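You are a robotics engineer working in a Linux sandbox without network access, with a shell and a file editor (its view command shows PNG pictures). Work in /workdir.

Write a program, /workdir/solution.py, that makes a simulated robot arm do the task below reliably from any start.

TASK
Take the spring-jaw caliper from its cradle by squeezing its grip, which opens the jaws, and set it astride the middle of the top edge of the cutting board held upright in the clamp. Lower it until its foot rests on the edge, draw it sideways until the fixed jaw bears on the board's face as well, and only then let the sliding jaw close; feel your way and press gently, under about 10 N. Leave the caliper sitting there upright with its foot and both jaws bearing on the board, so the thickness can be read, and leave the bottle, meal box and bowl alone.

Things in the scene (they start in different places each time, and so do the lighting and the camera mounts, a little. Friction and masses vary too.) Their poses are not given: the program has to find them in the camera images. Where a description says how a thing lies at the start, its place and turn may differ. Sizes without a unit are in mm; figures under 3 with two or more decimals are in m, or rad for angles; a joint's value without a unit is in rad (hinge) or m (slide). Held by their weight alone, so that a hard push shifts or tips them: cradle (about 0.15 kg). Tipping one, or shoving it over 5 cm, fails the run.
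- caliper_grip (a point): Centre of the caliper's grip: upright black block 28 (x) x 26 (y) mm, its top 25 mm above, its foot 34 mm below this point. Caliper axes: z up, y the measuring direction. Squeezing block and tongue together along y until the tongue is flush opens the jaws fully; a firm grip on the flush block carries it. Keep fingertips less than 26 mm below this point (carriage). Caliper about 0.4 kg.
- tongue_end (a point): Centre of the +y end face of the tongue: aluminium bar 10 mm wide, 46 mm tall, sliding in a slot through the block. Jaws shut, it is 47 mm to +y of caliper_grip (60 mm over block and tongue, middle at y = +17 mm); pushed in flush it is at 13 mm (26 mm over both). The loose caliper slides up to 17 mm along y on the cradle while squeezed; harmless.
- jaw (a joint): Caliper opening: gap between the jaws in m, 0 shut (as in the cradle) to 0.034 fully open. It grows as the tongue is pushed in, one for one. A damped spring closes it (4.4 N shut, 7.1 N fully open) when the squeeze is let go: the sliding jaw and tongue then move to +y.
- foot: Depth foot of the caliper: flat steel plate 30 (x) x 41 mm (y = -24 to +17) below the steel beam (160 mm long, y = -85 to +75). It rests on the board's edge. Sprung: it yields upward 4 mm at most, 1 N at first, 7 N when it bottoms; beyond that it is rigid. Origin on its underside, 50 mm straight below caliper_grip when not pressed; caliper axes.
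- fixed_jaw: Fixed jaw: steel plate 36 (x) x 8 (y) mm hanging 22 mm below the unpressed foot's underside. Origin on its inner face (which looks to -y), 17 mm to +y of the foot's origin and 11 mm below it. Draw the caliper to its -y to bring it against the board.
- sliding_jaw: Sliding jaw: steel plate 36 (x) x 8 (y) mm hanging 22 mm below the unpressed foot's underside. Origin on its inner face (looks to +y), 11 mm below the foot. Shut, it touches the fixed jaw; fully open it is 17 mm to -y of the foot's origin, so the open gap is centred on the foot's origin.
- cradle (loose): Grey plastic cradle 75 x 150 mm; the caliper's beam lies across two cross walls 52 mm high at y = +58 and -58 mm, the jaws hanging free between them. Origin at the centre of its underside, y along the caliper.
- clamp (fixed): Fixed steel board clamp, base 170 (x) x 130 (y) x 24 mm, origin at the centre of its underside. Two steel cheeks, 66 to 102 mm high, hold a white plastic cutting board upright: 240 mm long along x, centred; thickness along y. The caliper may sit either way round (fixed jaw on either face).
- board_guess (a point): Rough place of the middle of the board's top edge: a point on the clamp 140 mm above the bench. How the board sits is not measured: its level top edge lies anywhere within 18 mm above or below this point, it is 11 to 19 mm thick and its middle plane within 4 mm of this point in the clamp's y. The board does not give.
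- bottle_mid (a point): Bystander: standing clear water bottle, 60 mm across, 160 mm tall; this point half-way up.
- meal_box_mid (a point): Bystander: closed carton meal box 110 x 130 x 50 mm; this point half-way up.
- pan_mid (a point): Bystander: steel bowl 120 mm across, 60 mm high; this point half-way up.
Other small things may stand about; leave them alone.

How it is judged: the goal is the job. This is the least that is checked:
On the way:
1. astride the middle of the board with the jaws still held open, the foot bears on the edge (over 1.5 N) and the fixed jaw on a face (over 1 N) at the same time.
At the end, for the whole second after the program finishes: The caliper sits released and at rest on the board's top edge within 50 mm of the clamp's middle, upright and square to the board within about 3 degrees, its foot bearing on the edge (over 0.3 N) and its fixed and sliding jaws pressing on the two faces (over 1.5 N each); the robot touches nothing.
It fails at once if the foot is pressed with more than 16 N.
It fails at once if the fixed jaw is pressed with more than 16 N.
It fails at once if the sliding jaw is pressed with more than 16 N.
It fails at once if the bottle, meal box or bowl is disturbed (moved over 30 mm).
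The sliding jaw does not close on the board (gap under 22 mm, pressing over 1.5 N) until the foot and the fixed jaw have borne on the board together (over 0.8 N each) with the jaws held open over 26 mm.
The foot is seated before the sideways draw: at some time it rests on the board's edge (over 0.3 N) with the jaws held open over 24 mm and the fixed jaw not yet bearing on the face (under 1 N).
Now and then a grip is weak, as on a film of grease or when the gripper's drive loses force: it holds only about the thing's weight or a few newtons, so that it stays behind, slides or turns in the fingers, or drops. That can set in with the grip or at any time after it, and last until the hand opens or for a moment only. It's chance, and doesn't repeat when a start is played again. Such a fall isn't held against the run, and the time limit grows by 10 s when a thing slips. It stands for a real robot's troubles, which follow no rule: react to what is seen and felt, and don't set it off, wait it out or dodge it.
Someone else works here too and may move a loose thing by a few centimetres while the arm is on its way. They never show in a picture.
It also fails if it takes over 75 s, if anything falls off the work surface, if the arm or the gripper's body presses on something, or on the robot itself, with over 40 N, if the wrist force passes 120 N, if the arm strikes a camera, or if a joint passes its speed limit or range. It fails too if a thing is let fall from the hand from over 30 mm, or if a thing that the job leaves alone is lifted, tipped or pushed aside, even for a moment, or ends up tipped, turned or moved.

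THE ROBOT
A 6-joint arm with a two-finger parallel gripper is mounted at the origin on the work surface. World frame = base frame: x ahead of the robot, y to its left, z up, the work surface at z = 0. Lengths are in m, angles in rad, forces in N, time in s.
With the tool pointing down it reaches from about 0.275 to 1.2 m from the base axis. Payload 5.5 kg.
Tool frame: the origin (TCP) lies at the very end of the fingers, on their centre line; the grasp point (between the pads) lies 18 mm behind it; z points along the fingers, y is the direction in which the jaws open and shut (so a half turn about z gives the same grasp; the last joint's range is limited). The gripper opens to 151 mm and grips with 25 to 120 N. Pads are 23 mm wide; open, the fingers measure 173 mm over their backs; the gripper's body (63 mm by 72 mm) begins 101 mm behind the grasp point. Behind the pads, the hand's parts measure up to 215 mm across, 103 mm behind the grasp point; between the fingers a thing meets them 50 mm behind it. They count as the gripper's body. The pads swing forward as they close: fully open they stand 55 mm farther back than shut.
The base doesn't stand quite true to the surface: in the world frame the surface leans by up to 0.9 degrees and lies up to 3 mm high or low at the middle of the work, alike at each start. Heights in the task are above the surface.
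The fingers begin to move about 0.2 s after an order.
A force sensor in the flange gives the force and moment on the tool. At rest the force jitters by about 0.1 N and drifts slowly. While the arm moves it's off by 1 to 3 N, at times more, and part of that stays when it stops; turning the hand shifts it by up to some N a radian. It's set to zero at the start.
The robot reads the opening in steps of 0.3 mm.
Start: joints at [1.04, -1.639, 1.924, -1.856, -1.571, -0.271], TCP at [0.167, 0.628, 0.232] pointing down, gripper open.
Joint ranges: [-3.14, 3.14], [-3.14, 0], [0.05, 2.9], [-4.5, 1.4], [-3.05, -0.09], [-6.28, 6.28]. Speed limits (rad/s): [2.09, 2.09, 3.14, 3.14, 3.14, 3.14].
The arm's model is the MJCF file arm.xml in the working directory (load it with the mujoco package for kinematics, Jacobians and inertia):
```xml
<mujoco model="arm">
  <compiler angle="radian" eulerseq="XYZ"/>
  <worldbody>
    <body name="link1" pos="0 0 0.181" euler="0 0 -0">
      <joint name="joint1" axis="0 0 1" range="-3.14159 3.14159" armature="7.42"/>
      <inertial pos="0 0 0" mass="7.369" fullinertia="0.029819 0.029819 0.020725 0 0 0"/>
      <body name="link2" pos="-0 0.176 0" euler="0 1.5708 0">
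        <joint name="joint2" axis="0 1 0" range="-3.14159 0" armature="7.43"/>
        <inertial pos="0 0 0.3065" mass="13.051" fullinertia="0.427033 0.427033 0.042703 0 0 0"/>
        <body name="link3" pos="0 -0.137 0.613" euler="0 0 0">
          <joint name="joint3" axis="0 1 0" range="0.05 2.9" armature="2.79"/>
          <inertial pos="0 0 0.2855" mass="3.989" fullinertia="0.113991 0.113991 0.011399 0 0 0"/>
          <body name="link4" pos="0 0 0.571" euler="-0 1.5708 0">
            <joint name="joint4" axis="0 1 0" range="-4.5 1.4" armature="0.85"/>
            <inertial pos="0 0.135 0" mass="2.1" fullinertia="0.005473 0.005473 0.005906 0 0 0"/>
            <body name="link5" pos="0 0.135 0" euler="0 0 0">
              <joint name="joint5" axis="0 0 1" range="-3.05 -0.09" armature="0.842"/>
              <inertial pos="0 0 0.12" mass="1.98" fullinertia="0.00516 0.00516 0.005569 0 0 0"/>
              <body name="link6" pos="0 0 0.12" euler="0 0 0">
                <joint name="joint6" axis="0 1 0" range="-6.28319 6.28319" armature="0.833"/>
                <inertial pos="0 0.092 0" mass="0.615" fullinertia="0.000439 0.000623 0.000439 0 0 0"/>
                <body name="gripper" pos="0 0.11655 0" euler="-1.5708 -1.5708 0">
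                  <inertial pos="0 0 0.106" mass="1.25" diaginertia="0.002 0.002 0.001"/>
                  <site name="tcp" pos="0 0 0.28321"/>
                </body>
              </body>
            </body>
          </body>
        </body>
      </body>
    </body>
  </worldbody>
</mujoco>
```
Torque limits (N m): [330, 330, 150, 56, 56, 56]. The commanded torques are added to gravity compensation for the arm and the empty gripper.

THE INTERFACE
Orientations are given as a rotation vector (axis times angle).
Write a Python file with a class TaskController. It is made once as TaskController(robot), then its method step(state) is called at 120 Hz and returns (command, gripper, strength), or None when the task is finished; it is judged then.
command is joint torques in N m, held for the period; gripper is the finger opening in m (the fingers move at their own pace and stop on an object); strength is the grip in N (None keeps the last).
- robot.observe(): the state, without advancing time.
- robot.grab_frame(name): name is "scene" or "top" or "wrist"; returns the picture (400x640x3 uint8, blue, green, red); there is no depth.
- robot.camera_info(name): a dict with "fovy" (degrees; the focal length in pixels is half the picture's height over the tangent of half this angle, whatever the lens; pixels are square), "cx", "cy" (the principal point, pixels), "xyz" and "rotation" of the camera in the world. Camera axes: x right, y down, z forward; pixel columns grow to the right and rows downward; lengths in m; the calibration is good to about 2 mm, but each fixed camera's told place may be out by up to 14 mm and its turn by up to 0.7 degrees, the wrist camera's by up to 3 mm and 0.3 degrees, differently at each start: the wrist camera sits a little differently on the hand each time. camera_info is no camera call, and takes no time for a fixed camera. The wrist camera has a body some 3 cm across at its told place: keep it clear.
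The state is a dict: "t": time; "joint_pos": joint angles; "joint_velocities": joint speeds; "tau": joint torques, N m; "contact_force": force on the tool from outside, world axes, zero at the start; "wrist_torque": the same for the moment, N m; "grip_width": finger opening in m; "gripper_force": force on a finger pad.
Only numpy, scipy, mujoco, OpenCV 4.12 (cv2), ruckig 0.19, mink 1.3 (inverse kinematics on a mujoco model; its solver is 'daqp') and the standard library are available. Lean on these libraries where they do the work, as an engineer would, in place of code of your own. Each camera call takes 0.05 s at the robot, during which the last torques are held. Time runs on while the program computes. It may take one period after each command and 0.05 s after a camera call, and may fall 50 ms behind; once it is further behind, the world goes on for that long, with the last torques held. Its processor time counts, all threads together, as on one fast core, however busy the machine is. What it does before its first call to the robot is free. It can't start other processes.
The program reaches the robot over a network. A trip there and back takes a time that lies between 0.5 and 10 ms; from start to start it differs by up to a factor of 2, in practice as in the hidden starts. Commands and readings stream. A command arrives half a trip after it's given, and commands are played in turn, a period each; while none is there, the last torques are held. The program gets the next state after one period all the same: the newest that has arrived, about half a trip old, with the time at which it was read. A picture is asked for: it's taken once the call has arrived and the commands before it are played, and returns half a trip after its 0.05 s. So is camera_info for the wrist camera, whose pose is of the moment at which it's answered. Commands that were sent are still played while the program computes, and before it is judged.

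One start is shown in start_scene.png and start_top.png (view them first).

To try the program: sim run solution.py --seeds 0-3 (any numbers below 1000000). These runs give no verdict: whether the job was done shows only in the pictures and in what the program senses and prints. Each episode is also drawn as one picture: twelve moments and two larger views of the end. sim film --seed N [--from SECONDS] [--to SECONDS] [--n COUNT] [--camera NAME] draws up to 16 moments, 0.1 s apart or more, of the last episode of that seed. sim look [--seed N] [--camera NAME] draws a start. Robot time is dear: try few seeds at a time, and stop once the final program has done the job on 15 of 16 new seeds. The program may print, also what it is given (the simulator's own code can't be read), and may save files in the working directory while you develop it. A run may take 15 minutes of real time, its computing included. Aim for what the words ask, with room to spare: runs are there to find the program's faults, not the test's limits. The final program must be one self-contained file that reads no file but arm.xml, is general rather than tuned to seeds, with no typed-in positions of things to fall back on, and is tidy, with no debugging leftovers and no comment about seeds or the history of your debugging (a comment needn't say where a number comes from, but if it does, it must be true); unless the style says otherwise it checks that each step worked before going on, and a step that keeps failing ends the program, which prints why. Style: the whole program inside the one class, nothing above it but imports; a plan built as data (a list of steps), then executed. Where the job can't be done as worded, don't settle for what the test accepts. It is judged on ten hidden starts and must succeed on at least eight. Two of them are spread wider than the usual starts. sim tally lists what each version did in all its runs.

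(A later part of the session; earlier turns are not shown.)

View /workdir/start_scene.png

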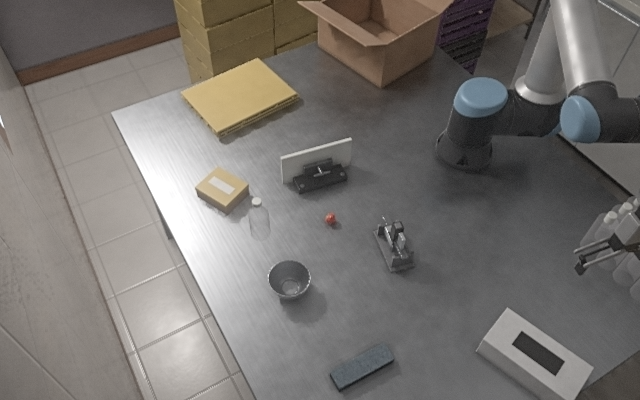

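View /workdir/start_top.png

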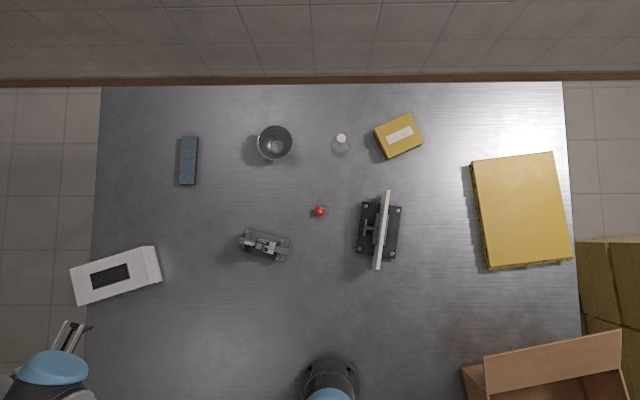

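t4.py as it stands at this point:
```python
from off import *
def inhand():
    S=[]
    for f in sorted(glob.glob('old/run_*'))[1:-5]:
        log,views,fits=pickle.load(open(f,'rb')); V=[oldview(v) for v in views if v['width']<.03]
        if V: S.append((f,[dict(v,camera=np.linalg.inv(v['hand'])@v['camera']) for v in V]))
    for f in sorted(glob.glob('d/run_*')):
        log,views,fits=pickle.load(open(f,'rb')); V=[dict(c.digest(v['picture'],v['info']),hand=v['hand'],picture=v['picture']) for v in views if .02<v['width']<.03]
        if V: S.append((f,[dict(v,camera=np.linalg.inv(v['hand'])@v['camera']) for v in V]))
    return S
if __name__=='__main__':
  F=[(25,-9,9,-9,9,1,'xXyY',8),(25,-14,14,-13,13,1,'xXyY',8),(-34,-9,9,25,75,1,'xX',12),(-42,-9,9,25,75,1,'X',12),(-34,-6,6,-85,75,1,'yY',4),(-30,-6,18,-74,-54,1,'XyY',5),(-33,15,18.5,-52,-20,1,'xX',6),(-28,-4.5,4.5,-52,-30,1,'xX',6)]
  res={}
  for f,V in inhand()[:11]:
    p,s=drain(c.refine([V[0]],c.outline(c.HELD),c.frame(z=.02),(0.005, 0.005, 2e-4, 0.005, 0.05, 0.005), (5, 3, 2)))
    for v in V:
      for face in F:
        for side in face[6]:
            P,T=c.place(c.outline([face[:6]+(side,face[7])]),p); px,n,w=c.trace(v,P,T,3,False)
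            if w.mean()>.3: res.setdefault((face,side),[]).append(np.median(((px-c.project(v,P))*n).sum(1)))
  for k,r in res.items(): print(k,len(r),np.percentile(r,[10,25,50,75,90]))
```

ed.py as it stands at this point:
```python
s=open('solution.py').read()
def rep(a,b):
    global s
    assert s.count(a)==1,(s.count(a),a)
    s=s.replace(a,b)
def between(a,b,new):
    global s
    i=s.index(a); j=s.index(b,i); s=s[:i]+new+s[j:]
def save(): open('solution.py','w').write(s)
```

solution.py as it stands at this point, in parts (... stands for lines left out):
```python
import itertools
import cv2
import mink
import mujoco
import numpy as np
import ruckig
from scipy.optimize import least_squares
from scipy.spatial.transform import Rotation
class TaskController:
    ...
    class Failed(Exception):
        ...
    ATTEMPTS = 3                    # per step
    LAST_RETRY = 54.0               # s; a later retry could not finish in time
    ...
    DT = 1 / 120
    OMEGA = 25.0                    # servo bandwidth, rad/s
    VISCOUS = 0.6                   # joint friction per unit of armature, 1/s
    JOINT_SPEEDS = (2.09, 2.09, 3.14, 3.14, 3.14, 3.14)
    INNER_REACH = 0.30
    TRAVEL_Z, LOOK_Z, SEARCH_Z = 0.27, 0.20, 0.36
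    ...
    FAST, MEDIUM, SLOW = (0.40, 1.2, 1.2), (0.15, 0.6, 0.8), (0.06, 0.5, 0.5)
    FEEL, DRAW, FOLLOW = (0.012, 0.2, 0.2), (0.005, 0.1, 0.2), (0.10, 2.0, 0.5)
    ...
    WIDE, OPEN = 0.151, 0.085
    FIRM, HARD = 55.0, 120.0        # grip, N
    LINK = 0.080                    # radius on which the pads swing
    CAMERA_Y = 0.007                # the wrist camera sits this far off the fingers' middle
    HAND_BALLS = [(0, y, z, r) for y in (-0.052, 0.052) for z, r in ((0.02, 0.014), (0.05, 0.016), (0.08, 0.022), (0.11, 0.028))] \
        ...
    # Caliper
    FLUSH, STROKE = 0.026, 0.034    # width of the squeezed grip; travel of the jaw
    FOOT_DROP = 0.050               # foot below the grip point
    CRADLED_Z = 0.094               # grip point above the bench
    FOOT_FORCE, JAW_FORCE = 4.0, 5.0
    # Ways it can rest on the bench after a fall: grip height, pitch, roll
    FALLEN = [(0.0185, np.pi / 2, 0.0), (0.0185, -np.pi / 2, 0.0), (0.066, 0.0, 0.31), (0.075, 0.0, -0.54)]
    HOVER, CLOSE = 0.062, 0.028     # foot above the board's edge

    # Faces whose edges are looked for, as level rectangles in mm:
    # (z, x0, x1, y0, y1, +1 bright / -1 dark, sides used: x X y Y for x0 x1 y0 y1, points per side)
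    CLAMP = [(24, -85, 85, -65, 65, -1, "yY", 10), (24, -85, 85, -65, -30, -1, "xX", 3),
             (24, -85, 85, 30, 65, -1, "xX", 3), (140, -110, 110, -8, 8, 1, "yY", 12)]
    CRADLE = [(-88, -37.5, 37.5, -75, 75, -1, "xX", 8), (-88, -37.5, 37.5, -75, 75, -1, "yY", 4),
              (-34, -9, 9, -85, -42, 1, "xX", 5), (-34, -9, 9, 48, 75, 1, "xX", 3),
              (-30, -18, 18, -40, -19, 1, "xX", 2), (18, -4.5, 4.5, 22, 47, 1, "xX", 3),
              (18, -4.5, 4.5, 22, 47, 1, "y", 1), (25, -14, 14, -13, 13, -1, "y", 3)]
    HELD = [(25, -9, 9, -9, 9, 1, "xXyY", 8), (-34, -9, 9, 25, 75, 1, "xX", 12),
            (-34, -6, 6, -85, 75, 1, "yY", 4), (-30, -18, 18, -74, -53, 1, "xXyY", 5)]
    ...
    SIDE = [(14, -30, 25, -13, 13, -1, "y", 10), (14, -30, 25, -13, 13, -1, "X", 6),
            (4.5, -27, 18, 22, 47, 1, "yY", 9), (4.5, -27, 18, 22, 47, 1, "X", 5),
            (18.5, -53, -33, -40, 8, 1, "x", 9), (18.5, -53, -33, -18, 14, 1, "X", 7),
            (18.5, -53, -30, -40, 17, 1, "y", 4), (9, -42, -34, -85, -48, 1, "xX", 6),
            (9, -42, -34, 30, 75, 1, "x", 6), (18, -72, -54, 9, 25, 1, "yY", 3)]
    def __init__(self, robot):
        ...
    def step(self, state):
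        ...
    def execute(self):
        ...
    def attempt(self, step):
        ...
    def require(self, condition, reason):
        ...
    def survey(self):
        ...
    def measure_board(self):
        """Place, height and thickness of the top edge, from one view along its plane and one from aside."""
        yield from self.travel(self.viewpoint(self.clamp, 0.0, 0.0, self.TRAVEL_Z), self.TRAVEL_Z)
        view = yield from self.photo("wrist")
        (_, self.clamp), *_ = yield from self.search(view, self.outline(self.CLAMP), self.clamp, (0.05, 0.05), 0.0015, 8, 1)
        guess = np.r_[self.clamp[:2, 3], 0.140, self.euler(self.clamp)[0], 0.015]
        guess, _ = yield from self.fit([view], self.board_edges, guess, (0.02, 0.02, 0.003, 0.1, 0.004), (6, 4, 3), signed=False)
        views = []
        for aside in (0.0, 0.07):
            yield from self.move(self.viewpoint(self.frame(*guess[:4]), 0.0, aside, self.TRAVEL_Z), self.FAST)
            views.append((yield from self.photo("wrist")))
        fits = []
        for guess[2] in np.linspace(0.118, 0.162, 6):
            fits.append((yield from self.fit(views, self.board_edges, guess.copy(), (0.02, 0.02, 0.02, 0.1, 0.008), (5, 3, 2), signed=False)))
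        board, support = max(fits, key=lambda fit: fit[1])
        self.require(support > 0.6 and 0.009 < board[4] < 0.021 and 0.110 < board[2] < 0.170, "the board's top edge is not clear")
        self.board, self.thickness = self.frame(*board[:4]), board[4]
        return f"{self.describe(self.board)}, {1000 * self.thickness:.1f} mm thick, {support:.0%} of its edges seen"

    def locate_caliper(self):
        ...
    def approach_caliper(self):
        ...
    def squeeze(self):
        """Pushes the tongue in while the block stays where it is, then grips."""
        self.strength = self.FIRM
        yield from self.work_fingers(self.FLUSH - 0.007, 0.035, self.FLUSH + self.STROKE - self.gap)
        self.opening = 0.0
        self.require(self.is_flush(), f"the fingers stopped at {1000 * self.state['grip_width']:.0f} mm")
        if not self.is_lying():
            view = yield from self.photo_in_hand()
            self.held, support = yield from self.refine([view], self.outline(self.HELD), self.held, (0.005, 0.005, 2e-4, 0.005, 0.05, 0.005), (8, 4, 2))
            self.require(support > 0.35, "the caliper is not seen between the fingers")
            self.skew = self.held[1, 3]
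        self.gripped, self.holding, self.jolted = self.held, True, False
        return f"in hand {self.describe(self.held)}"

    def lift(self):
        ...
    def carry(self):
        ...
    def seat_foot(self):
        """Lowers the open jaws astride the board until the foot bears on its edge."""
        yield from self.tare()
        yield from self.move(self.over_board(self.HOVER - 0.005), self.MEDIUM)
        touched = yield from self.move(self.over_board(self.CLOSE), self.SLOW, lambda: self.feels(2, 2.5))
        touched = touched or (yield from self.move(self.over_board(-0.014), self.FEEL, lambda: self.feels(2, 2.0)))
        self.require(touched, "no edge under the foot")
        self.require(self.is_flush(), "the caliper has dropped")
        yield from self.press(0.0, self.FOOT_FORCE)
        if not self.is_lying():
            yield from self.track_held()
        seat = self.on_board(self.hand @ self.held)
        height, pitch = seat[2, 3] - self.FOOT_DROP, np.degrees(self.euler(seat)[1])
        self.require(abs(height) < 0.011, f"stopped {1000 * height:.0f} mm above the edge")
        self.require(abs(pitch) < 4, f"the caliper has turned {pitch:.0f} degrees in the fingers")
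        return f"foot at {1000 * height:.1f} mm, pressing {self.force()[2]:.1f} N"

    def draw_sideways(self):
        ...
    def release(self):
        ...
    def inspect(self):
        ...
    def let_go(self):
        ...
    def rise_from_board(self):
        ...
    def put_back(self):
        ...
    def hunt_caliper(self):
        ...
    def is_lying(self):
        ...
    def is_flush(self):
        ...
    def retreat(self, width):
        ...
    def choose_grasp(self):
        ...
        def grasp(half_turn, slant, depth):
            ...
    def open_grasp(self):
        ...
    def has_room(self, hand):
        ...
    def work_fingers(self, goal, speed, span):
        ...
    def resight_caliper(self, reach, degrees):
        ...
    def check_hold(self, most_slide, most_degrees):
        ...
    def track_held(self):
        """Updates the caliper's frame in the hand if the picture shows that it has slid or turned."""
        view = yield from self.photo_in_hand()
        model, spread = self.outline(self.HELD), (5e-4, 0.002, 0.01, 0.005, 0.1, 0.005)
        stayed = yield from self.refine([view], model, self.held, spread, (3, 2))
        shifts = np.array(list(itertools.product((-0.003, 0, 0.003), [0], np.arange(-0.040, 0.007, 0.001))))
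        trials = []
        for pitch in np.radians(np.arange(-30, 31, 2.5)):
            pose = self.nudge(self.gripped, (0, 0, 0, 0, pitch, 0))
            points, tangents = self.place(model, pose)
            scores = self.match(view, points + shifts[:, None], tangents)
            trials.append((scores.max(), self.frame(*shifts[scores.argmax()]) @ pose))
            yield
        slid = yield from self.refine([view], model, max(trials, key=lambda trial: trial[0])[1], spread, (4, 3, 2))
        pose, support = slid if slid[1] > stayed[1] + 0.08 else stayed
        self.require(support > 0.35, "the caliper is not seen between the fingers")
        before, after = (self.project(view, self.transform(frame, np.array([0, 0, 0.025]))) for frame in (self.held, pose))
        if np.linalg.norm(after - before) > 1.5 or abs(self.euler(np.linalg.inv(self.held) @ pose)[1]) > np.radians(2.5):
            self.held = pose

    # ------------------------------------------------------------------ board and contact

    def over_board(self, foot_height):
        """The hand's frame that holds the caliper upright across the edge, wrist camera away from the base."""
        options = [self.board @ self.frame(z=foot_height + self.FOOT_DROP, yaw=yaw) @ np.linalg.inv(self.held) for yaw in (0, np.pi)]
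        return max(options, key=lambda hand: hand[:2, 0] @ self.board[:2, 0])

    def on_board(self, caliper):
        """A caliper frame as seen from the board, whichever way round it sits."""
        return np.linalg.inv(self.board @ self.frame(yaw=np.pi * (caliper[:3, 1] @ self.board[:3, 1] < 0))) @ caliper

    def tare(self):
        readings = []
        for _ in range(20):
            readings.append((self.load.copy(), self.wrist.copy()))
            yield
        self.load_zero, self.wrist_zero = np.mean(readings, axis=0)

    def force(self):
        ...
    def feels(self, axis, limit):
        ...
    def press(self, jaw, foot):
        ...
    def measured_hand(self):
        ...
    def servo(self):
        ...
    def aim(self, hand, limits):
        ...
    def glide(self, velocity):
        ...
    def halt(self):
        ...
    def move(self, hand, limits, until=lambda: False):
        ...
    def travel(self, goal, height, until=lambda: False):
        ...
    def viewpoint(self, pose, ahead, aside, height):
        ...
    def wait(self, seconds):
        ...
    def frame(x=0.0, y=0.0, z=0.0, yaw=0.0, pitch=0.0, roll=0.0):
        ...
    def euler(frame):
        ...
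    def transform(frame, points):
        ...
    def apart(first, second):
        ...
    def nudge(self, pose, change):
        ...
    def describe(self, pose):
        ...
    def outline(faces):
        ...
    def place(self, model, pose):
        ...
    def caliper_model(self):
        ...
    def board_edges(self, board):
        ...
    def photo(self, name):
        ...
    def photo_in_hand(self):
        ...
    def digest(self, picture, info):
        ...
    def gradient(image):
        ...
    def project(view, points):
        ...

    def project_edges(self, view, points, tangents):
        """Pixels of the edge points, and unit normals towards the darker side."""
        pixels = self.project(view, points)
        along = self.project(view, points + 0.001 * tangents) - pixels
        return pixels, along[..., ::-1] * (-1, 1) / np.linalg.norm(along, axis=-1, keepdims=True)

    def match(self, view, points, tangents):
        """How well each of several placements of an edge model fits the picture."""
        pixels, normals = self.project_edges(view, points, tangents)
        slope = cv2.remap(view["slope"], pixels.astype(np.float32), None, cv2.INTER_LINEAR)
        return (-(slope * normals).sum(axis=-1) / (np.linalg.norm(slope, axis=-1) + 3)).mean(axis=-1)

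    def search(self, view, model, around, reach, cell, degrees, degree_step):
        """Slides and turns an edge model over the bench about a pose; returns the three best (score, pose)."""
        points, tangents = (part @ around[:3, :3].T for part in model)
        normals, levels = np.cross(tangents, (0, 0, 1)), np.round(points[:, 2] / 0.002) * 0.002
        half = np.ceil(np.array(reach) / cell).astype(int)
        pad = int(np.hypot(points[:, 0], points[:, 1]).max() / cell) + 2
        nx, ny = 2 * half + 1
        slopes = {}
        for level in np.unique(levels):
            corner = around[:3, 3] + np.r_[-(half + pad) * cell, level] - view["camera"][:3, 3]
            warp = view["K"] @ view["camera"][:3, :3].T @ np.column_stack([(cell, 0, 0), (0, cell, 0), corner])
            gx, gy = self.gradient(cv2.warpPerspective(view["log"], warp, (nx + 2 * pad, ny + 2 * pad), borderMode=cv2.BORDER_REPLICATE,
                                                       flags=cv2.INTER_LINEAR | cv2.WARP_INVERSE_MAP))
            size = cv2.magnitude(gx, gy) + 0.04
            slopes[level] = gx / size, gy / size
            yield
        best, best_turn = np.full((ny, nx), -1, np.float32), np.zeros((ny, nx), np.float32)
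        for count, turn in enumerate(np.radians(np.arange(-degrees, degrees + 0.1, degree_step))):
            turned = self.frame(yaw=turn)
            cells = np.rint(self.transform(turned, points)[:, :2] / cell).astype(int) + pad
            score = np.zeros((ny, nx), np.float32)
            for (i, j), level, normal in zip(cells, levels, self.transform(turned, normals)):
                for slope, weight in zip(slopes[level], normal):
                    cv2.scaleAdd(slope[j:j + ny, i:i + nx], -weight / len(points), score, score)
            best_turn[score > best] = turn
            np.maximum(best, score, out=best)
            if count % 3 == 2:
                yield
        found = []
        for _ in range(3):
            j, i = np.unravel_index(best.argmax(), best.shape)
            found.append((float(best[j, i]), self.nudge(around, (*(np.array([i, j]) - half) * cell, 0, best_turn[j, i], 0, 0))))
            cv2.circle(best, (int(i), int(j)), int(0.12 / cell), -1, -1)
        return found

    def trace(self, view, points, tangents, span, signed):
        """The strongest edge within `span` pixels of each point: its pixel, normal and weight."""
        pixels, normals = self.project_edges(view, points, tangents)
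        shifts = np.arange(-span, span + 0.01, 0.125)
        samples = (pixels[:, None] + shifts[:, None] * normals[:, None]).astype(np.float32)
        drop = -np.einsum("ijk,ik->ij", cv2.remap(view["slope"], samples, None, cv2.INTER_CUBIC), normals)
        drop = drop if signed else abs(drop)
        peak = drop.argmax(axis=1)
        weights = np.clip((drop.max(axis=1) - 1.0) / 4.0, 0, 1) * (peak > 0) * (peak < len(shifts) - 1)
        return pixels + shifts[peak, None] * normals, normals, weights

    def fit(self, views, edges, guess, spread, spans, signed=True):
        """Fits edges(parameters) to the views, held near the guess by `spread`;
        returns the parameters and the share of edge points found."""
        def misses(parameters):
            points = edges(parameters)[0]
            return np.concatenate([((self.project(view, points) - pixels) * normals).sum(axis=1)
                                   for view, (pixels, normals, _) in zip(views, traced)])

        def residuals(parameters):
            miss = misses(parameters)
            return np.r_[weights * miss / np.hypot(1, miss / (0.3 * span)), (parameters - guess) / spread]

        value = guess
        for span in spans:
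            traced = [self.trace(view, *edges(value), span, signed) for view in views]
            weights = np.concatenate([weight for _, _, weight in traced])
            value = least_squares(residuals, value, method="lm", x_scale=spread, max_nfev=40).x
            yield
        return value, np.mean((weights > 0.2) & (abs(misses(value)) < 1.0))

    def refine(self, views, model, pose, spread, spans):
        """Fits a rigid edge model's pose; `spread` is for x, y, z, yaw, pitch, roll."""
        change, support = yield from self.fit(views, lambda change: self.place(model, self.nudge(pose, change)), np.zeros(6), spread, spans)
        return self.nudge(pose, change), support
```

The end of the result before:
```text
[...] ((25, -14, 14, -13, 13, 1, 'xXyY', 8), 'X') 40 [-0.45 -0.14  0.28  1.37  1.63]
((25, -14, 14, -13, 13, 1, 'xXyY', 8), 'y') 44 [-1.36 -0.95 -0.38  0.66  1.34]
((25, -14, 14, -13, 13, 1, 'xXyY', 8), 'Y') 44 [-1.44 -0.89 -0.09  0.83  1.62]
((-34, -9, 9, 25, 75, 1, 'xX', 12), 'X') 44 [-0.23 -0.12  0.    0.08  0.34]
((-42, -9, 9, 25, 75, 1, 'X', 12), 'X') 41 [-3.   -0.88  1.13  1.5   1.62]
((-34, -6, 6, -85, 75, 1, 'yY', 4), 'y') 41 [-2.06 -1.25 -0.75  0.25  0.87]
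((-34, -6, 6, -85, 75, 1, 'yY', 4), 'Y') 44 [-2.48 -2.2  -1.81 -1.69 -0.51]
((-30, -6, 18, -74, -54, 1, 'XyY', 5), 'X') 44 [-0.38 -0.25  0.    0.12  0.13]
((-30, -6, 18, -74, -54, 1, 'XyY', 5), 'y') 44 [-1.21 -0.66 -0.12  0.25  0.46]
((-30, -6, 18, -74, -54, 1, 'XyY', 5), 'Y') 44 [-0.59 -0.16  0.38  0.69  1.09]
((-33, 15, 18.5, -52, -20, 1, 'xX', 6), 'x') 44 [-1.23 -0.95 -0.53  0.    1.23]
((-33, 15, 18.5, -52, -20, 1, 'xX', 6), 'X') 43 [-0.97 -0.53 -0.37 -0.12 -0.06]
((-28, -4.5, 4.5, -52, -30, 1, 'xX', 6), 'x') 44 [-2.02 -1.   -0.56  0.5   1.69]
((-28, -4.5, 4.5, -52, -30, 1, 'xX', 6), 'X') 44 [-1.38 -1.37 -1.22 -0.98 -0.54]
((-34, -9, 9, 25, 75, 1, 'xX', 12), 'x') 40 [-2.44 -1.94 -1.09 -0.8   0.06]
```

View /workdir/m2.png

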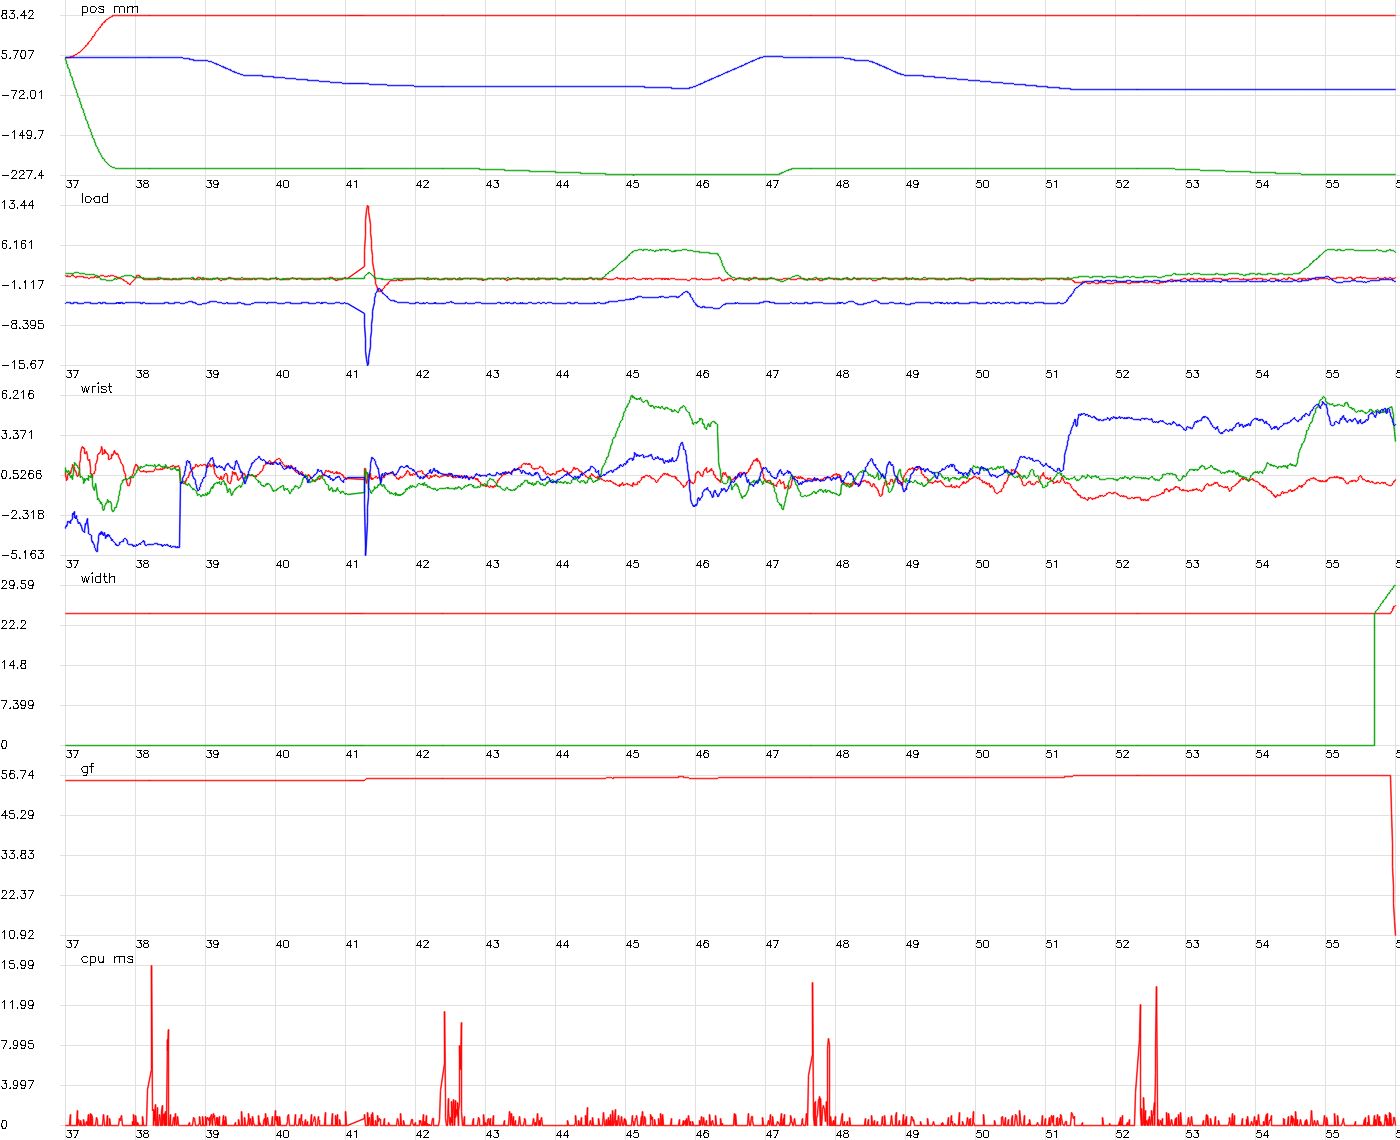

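```bash
cd /workdir; sed -i 's/ or len(s._log)%2400==0//' dev.txt; cat > t5.py <<'E'
from t4 import *
import itertools
S=inhand()
A=[(25,-9,9,-9,9,1,'xXyY',8),(-34,-8.7,9,25,74,1,'xX',10),(-34,-6,6,-84.5,74.2,1,'yY',4),(-30,-18,18,-74,-54,1,'xXyY',5)]
B=A+[(25,-13.5,14,-13,13,-1,'xX',5),(-33,-18.3,18.3,-52,-20,1,'xX',5),(-28,-4.5,4,-52,-30,1,'xX',4)]
def match(v,P,T,mode):
    px,n=c.project_edges(v,P,T); s=cv2.remap(v['slope'],px.astype(np.float32),None,cv2.INTER_LINEAR)
    d=-(s*n).sum(-1)/(np.linalg.norm(s,axis=-1)+3)
    if mode=='abs': d=abs(d)
    if mode=='mix': d[:,32:]=abs(d[:,32:])
    if mode=='half': d=np.maximum(d,-.5*d)
    return d.mean(-1)
shifts=np.array(list(itertools.product((-.003,0,.003),[0],np.arange(-.04,.007,.001))))
for name,M in(('A',A),('B',B)):
  m=c.outline(M)
  for mode in('sig','abs','mix','half'):
    marg=[];ym=[]
    for f,V in S:
        if '160775' in f: tr=[c.frame(.0033,0,-.002,0,-.17)]*2+[c.frame(z=.02)]*9
        elif '111742' in f: tr=[c.frame(z=.007)]*2+[c.frame(z=.02)]*9
        else: tr=[c.frame(z=.02)]*12
        sh=np.array(list(itertools.product(np.arange(-.006,.0061,.0005),np.arange(-.006,.0061,.0005),[0])))
        P,T=c.place(m,tr[-1]); sc=match(V[-1],P+sh[:,None],T,mode); b=sh[sc.argmax()]; ym.append(sc.max()-sc[np.linalg.norm(sh-b,axis=1)>.002].max()); 
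        for v,t in zip(V,tr):
            if '5332' in f: continue
            good,bad=0,0
            for pitch in np.arange(-30,31,2.5):
                p=c.frame(0,b[1],.02,0,np.radians(pitch)); P,T=c.place(m,p); sc=match(v,P+shifts[:,None],T,mode)
                ok=(abs(shifts[:,2]+.02-t[2,3])<.0095)&(abs(pitch-np.degrees(c.euler(t)[1]))<3)
                if ok.any(): good=max(good,sc[ok].max())
                bad=max(bad,sc[~ok].max())
            marg.append(good-bad)
    print(name,mode,len(marg),np.sort(marg)[:6],np.median(marg).round(2),'y',np.sort(ym)[:4])
E
python t5.py
```

```text
A sig 98 [-0.49 -0.25  0.05  0.06  0.07  0.08] 0.15 y [0.01 0.07 0.09 0.1 ]
A abs 98 [-0.28 -0.25  0.    0.01  0.03  0.03] 0.08 y [0.05 0.1  0.11 0.12]
A mix 98 [-0.43 -0.35  0.01  0.02  0.03  0.05] 0.11 y [0.07 0.12 0.13 0.13]
A half 98 [-0.36 -0.3   0.03  0.04  0.04  0.05] 0.12 y [0.05 0.11 0.12 0.13]
B sig 98 [-0.47 -0.28  0.07  0.07  0.07  0.07] 0.17 y [0.01 0.06 0.07 0.07]
B abs 98 [-0.27 -0.22 -0.    0.01  0.04  0.04] 0.09 y [0.04 0.07 0.08 0.09]
B mix 98 [-0.38 -0.32  0.03  0.04  0.04  0.05] 0.12 y [0.05 0.08 0.08 0.1 ]
B half 98 [-0.32 -0.32  0.04  0.05  0.06  0.07] 0.12 y [0.04 0.07 0.09 0.09]
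```

```bash
cd /workdir; sed -i 's/0,-.17)/0,.17)/' t5.py; python t5.py
```

```text
A sig 98 [-0.07  0.05  0.06  0.07  0.08  0.08] 0.15 y [0.01 0.07 0.09 0.1 ]
A abs 98 [0.   0.01 0.03 0.03 0.04 0.05] 0.08 y [0.05 0.1  0.11 0.12]
A mix 98 [0.01 0.02 0.03 0.05 0.05 0.06] 0.11 y [0.07 0.12 0.13 0.13]
A half 98 [0.03 0.04 0.04 0.05 0.06 0.06] 0.12 y [0.05 0.11 0.12 0.13]
B sig 98 [-0.    0.07  0.07  0.07  0.07  0.07] 0.17 y [0.01 0.06 0.07 0.07]
B abs 98 [-0.    0.01  0.04  0.04  0.05  0.05] 0.09 y [0.04 0.07 0.08 0.09]
B mix 98 [0.03 0.04 0.04 0.05 0.05 0.05] 0.12 y [0.05 0.08 0.08 0.1 ]
B half 98 [0.04 0.05 0.06 0.07 0.07 0.08] 0.12 y [0.04 0.07 0.09 0.09]
```

```bash
cd /workdir; python - <<'E'
from ed import *
between("    HELD =","    # Lying",'''    HELD = [(25, -9, 9, -9, 9, 1, "xXyY", 8), (25, -13.5, 14, -13, 13, -1, "xX", 5),
            (-34, -8.7, 9, 25, 74, 1, "xX", 10), (-34, -6, 6, -84.5, 74.2, 1, "yY", 4),
            (-30, -18, 18, -74, -54, 1, "xXyY", 5), (-33, -18.3, 18.3, -52, -20, 1, "xX", 5),
            (-28, -4.5, 4, -52, -30, 1, "xX", 4)]
''')
between("            self.held, support = yield from self.refine([view], self.outline(self.HELD)","            self.require(support > 0.35",'''            across = np.arange(-0.006, 0.0061, 0.0005)
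            pose = yield from self.scan_held(view, self.held, itertools.product(across, across, [0]), (-2, 0, 2))
            self.held, support = yield from self.refine_held(view, pose, (0.005, 0.005, 2e-4, 0.005, 0.05, 0.005))
''')
between("        model, spread = self.outline(self.HELD)","        pose, support = slid if",'''        spread = (5e-4, 5e-4, 0.01, 0.005, 0.1, 0.005)
        shifts = itertools.product((-0.003, 0, 0.003), [0], np.arange(-0.040, 0.007, 0.001))
        pose = yield from self.scan_held(view, self.gripped, shifts, np.arange(-30, 31, 2.5))
        slid = yield from self.refine_held(view, pose, spread)
        stayed = yield from self.refine_held(view, self.held, spread)
''')
rep('''            self.held = pose

''','''            self.held = pose

    def scan_held(self, view, around, shifts, pitch_degrees):
        """Of the given shifts and turns of the caliper in the fingers, the one that fits the picture best."""
        model, shifts, trials = self.outline(self.HELD), np.array(list(shifts)), []
        for pitch in np.radians(pitch_degrees):
            pose = self.nudge(around, (0, 0, 0, 0, pitch, 0))
            points, tangents = self.place(model, pose)
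            pixels, normals = self.project_edges(view, points + shifts[:, None], tangents)
            slope = cv2.remap(view["slope"], pixels.astype(np.float32), None, cv2.INTER_LINEAR)
            drop = -(slope * normals).sum(axis=-1) / (np.linalg.norm(slope, axis=-1) + 3)
            scores = np.maximum(drop, -self.GLARE * drop).mean(axis=-1)
            trials.append((scores.max(), self.frame(*shifts[scores.argmax()]) @ pose))
            yield
        return max(trials, key=lambda trial: trial[0])[1]

    def refine_held(self, view, pose, spread):
        return (yield from self.refine([view], self.outline(self.HELD), pose, spread, (3, 2), self.GLARE))

''')
between("    def match(self","    def search(self","")
rep("span, signed):\n","span, inverted):\n")
rep('its pixel, normal and weight."""','its pixel, normal and weight.\n        An edge that is bright on the wrong side counts by the factor `inverted`."""')
rep("drop = drop if signed else abs(drop)","drop = np.maximum(drop, -inverted * drop)")
rep("spans, signed=True):","spans, inverted):")
rep("span, signed) for","span, inverted) for")
s=open('/dev/null').read()
import ed
ed.s=ed.s.replace("signed=False","inverted=1.0")
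rep("def refine(self, views, model, pose, spread, spans):","def refine(self, views, model, pose, spread, spans, inverted=0.0):")
rep("        change, support = yield from self.fit(views, lambda change: self.place(model, self.nudge(pose, change)), np.zeros(6), spread, spans)",
'''        def edges(change):
            return self.place(model, self.nudge(pose, change))

        change, support = yield from self.fit(views, edges, np.zeros(6), spread, spans, inverted)''')
rep("x_scale=spread, max_nfev=40).x\n            yield\n","x_scale=spread, max_nfev=40).x\n            yield from self.wait(2 * self.DT)\n")
rep("    # Faces whose edges","    GLARE = 0.5                     # worth of an edge on the held caliper whose contrast is inverted\n\n    # Faces whose edges")
rep("# foot above the board's edge\n\n","# foot above the board's edge\n")
rep('''        self.require(abs(height) < 0.011''','''        self.require(self.force()[2] > 2.5, "the foot does not bear")
        self.require(abs(height) < 0.011''')
save()
E
cat > t6.py <<'E'
from t4 import *
for f,V in inhand():
    tr=c.frame(.0033,0,-.002,0,.17) if '160775' in f else c.frame(z=.007) if '111742' in f else c.frame(z=.02)
    import itertools; a=np.arange(-0.006, 0.0061, 0.0005)
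    p=drain(c.scan_held(V[0],tr,itertools.product(a,a,[0]),(-2,0,2))); c.held,s=drain(c.refine_held(V[0],p,(0.005, 0.005, 2e-4, 0.005, 0.05, 0.005)))
    o='%.2f %s %.1f|'%(s,c.held[:3,3]*1e3,np.degrees(c.euler(c.held)[1])); c.gripped=c.held=c.frame(0,c.held[1,3],.02) if tr[2,3]<.01 else c.held
    for h in V[1:]:
        def ph():
            return h; yield
        c.photo_in_hand=ph; drain(c.track_held()); d=np.linalg.inv(c.gripped)@c.held; o+=' %.0f,%.0f,%.0f'%(*d[[0,2],3]*1e3,np.degrees(c.euler(d)[1]))
    print(o)
E
python t6.py; sed -i 's/%1\*.5+.1/%1*.45+.7/' drop.txt; cat solution.py dev.txt drop.txt > dev.py; sim run dev.py --seeds 1,2,5,7 | grep -v -e survey -e measure_b
```

```text
0.66 [ 0.13 -0.35 19.98] -0.2| 0,0,0 0,0,0 0,0,0
0.79 [ 0.03  1.13 19.95] -0.4| 0,0,0 0,0,0 0,0,0
0.72 [ 0.05 -0.62 20.02] 0.2| 0,-0,0 0,-0,0 0,-0,0
0.69 [-0.02  0.26 19.97] -0.5| -0,0,0 -0,0,0 -0,0,0
0.75 [ 0.14  0.3  19.98] -0.3| 0,-0,0 0,-0,0 0,-0,0
0.69 [-0.03 -1.28 20.  ] 0.1| 0,0,0 0,0,0 0,0,0
0.68 [ 0.17 -1.23 19.98] -0.2| 0,0,0 0,0,0 0,0,0
0.68 [ 0.01 -1.46 19.96] 0.0| -0,0,0 -0,0,0 -0,0,0
0.82 [ 0.13  1.6  19.97] 0.1| 0,0,0 0,0,0 0,0,0
0.69 [ 0.2  -0.24 19.99] 0.3| 0,0,0 0,0,0 0,0,0
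0.67 [-0.04 -2.05 20.01] 0.1| 0,0,0 0,0,0 0,0,0
0.67 [ 0.26 -1.03 19.98] -0.1| -0,0,0 -0,-4,-0 -0,-4,-0
0.65 [ 0.15  2.32 20.  ] 0.0| 0,0,0 0,0,0 0,0,0
0.68 [ 0.13 -1.66 20.  ] 0.4| -0,0,0 -0,0,0 -0,0,0
0.74 [ 0.23  0.01 20.  ] -0.1| 0,0,0 0,0,0 0,0,0
0.72 [ 0.07 -0.13 19.99] 0.3| -0,0,0 -0,0,0 -0,0,0
0.79 [ 0.13 -0.02  7.  ] 0.3| 0,-13,0 -0,-0,-0 -0,-0,-0 -0,-0,-0 -0,-0,-0
0.81 [ 3.45 -1.09 -2.02] 10.0| 3,-22,10 0,-0,-0 0,-0,-0 0,-0,-0 0,-0,-0 0,-0,-0 0,-0,-0
0.64 [ 0.19  1.06 19.99] -0.2| 0,0,0 0,0,0 0,0,0 0,0,0 0,0,0
0.66 [ 0.45 -0.88 19.99] -0.8| -0,-0,0 -0,-0,0 -0,-0,0 -0,-0,0 -0,-0,0
0.69 [ 0.25 -0.5  20.01] -0.1| 0,0,0 0,0,0 0,0,0 0,0,0 0,0,0
0.75 [-0.01 -0.99 20.01] 0.0| -0,0,0 -0,0,0 -0,0,0 -0,0,0 -0,0,0
seed 1: ran (32.73 s, 0.15 s of it while the program computed)
  peaks (forces smoothed over 0.04 s; joint_speed as a share of its limit): {'wrist_N': 6.54, 'joint_speed': 0.57}
  printed:
    d/run_1799222445166_0614.pkl
      9.3 s  locate_caliper: at [535.3 327.8  97.3] mm, heading -18.7, tilt 1.3, 88% of its edges seen
     11.8 s  approach_caliper: ok
     14.3 s  squeeze: in hand at [ 0.   1.1 20. ] mm, heading 0.1, tilt 0.1
     15.2 s  lift: weight 3.7 N
     17.1 s  carry: FAILED, the caliper has dropped
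     17.8 s  put_back: nothing left in the hand
     19.5 s  let_go: ok
     22.1 s  hunt_caliper: at [389.  -85.6  18.5] mm, heading 20.0, tilt 90.0, match 0.74
     25.1 s  locate_caliper: at [387.1 -86.6  15.9] mm, heading 21.5, tilt 91.4, 81% of its edges seen
     25.1 s  approach_caliper: FAILED, no room for the hand where the caliper lies
     26.2 s  let_go: ok
     28.2 s  locate_caliper: at [387.2 -86.7  14.7] mm, heading 21.6, tilt 92.2, 86% of its edges seen
     28.2 s  approach_caliper: FAILED, no room for the hand where the caliper lies
     29.3 s  let_go: ok
     31.3 s  locate_caliper: at [387.1 -86.7  14.9] mm, heading 21.6, tilt 91.9, 89% of its edges seen
     31.3 s  approach_caliper: FAILED, no room for the hand where the caliper lies
    Giving up: approach_caliper failed 3 time(s) and cannot be put right.
seed 2: ran (48.16 s, 0.2 s of it while the program computed)
  peaks (forces smoothed over 0.04 s; joint_speed as a share of its limit): {'wrist_N': 7.22, 'joint_speed': 0.43}
  printed:
    d/run_1799222445160_3822.pkl
      8.5 s  locate_caliper: at [ 549.8 -201.1   90.1] mm, heading -22.7, tilt 0.8, 93% of its edges seen
     11.1 s  approach_caliper: ok
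     13.6 s  squeeze: in hand at [ 0.1 -1.  20.1] mm, heading -0.0, tilt 0.2
     14.5 s  lift: weight 4.4 N
     16.4 s  carry: FAILED, the caliper has dropped
     17.1 s  put_back: nothing left in the hand
     18.8 s  let_go: ok
     24.8 s  hunt_caliper: at [499. -21.  66.] mm, heading -28.0, tilt 17.8, match 0.46
     27.9 s  locate_caliper: at [497.1 -19.1  63.8] mm, heading -26.2, tilt 17.6, 94% of its edges seen
     31.1 s  approach_caliper: FAILED, the caliper has been moved
     32.1 s  let_go: ok
     35.7 s  locate_caliper: at [497.2 -19.1  63.9] mm, heading -26.3, tilt 17.6, 94% of its edges seen
     38.9 s  approach_caliper: FAILED, the caliper has been moved
     39.9 s  let_go: ok
     43.4 s  locate_caliper: at [497.2 -19.2  64.1] mm, heading -26.2, tilt 17.5, 95% of its edges seen
     46.7 s  approach_caliper: FAILED, the caliper has been moved
    Giving up: approach_caliper failed 3 time(s) and cannot be put right.
seed 5: ran (33.65 s, 0.19 s of it while the program computed)
  peaks (forces smoothed over 0.04 s; joint_speed as a share of its limit): {'wrist_N': 6.35, 'joint_speed': 0.56}
  printed:
    d/run_1799222445161_1327.pkl
      9.5 s  locate_caliper: at [500.2 289.7  94.3] mm, heading -23.3, tilt 0.5, 88% of its edges seen
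     12.0 s  approach_caliper: ok
     14.5 s  squeeze: in hand at [ 0.1 -1.1 20. ] mm, heading 0.1, tilt 0.1
     15.4 s  lift: weight 3.6 N
     17.1 s  carry: FAILED, the caliper has dropped
     17.8 s  put_back: nothing left in the hand
     19.5 s  let_go: ok
     22.2 s  hunt_caliper: at [620.  -19.5  18.5] mm, heading -96.0, tilt 90.0, match 0.81
     25.9 s  locate_caliper: at [619.5 -17.9  13.8] mm, heading -97.1, tilt 89.1, 76% of its edges seen
     25.9 s  approach_caliper: FAILED, no room for the hand where the caliper lies
     27.0 s  let_go: ok
     29.1 s  locate_caliper: at [619.5 -17.5  14.8] mm, heading -97.2, tilt 91.6, 86% of its edges seen
     29.1 s  approach_caliper: FAILED, no room for the hand where the caliper lies
     30.1 s  let_go: ok
     32.2 s  locate_caliper: at [619.5 -17.6  14.4] mm, heading -97.3, tilt 92.5, 85% of its edges seen
     32.2 s  approach_caliper: FAILED, no room for the hand where the caliper lies
    Giving up: approach_caliper failed 3 time(s) and cannot be put right.
seed 7: stopped at 15.00 s: the program stopped with an error, or used up its computing time (15.0 s)
  peaks (forces smoothed over 0.04 s; joint_speed as a share of its limit): {'wrist_N': 4.66, 'joint_speed': 0.54}
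  printed:
    Traceback (most recent call last):
      File "/workdir/dev.py", line 824, in step
        r=super().step(st)
      File "/workdir/dev.py", line 811, in step
        try: r = super().step(st)
                 ~~~~~~~~~~~~^^^^
      File "/workdir/dev.py", line 130, in step
        next(self.program)
        ~~~~^^^^^^^^^^^^^^
      File "/workdir/dev.py", line 147, in execute
        retry = retry and (yield from self.attempt(remedy))
                           ^^^^^^^^^^^^^^^^^^^^^^^^^^^^^^^
      File "/workdir/dev.py", line 156, in attempt
        passed, note = True, (yield from step()) or "ok"
                              ^^^^^^^^^^^^^^^^^
      File "/workdir/dev.py", line 831, in put_back
        if s.state['t']<s._t+2: yield from s.wait(.7)
                        ~~~~^~
    TypeError: unsupported operand type(s) for +: 'NoneType' and 'int'
    d/run_1799222445166_7767.pkl
      9.0 s  locate_caliper: at [448.3 191.6  95.9] mm, heading -5.0, tilt 1.2, 73% of its edges seen
     11.6 s  approach_caliper: ok
     14.1 s  squeeze: in hand at [ 0.2  0.3 20.1] mm, heading -0.0, tilt 0.3
     15.0 s  lift: FAILED, it slid 4 mm and turned -0 degrees
seed 1 drawn, picture: /workdir/pics/film_37_1.png
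seed 2 drawn, picture: /workdir/pics/film_37_2.png
seed 5 drawn, picture: /workdir/pics/film_37_5.png
seed 7 drawn, picture: /workdir/pics/film_37_7.png
4 run
```

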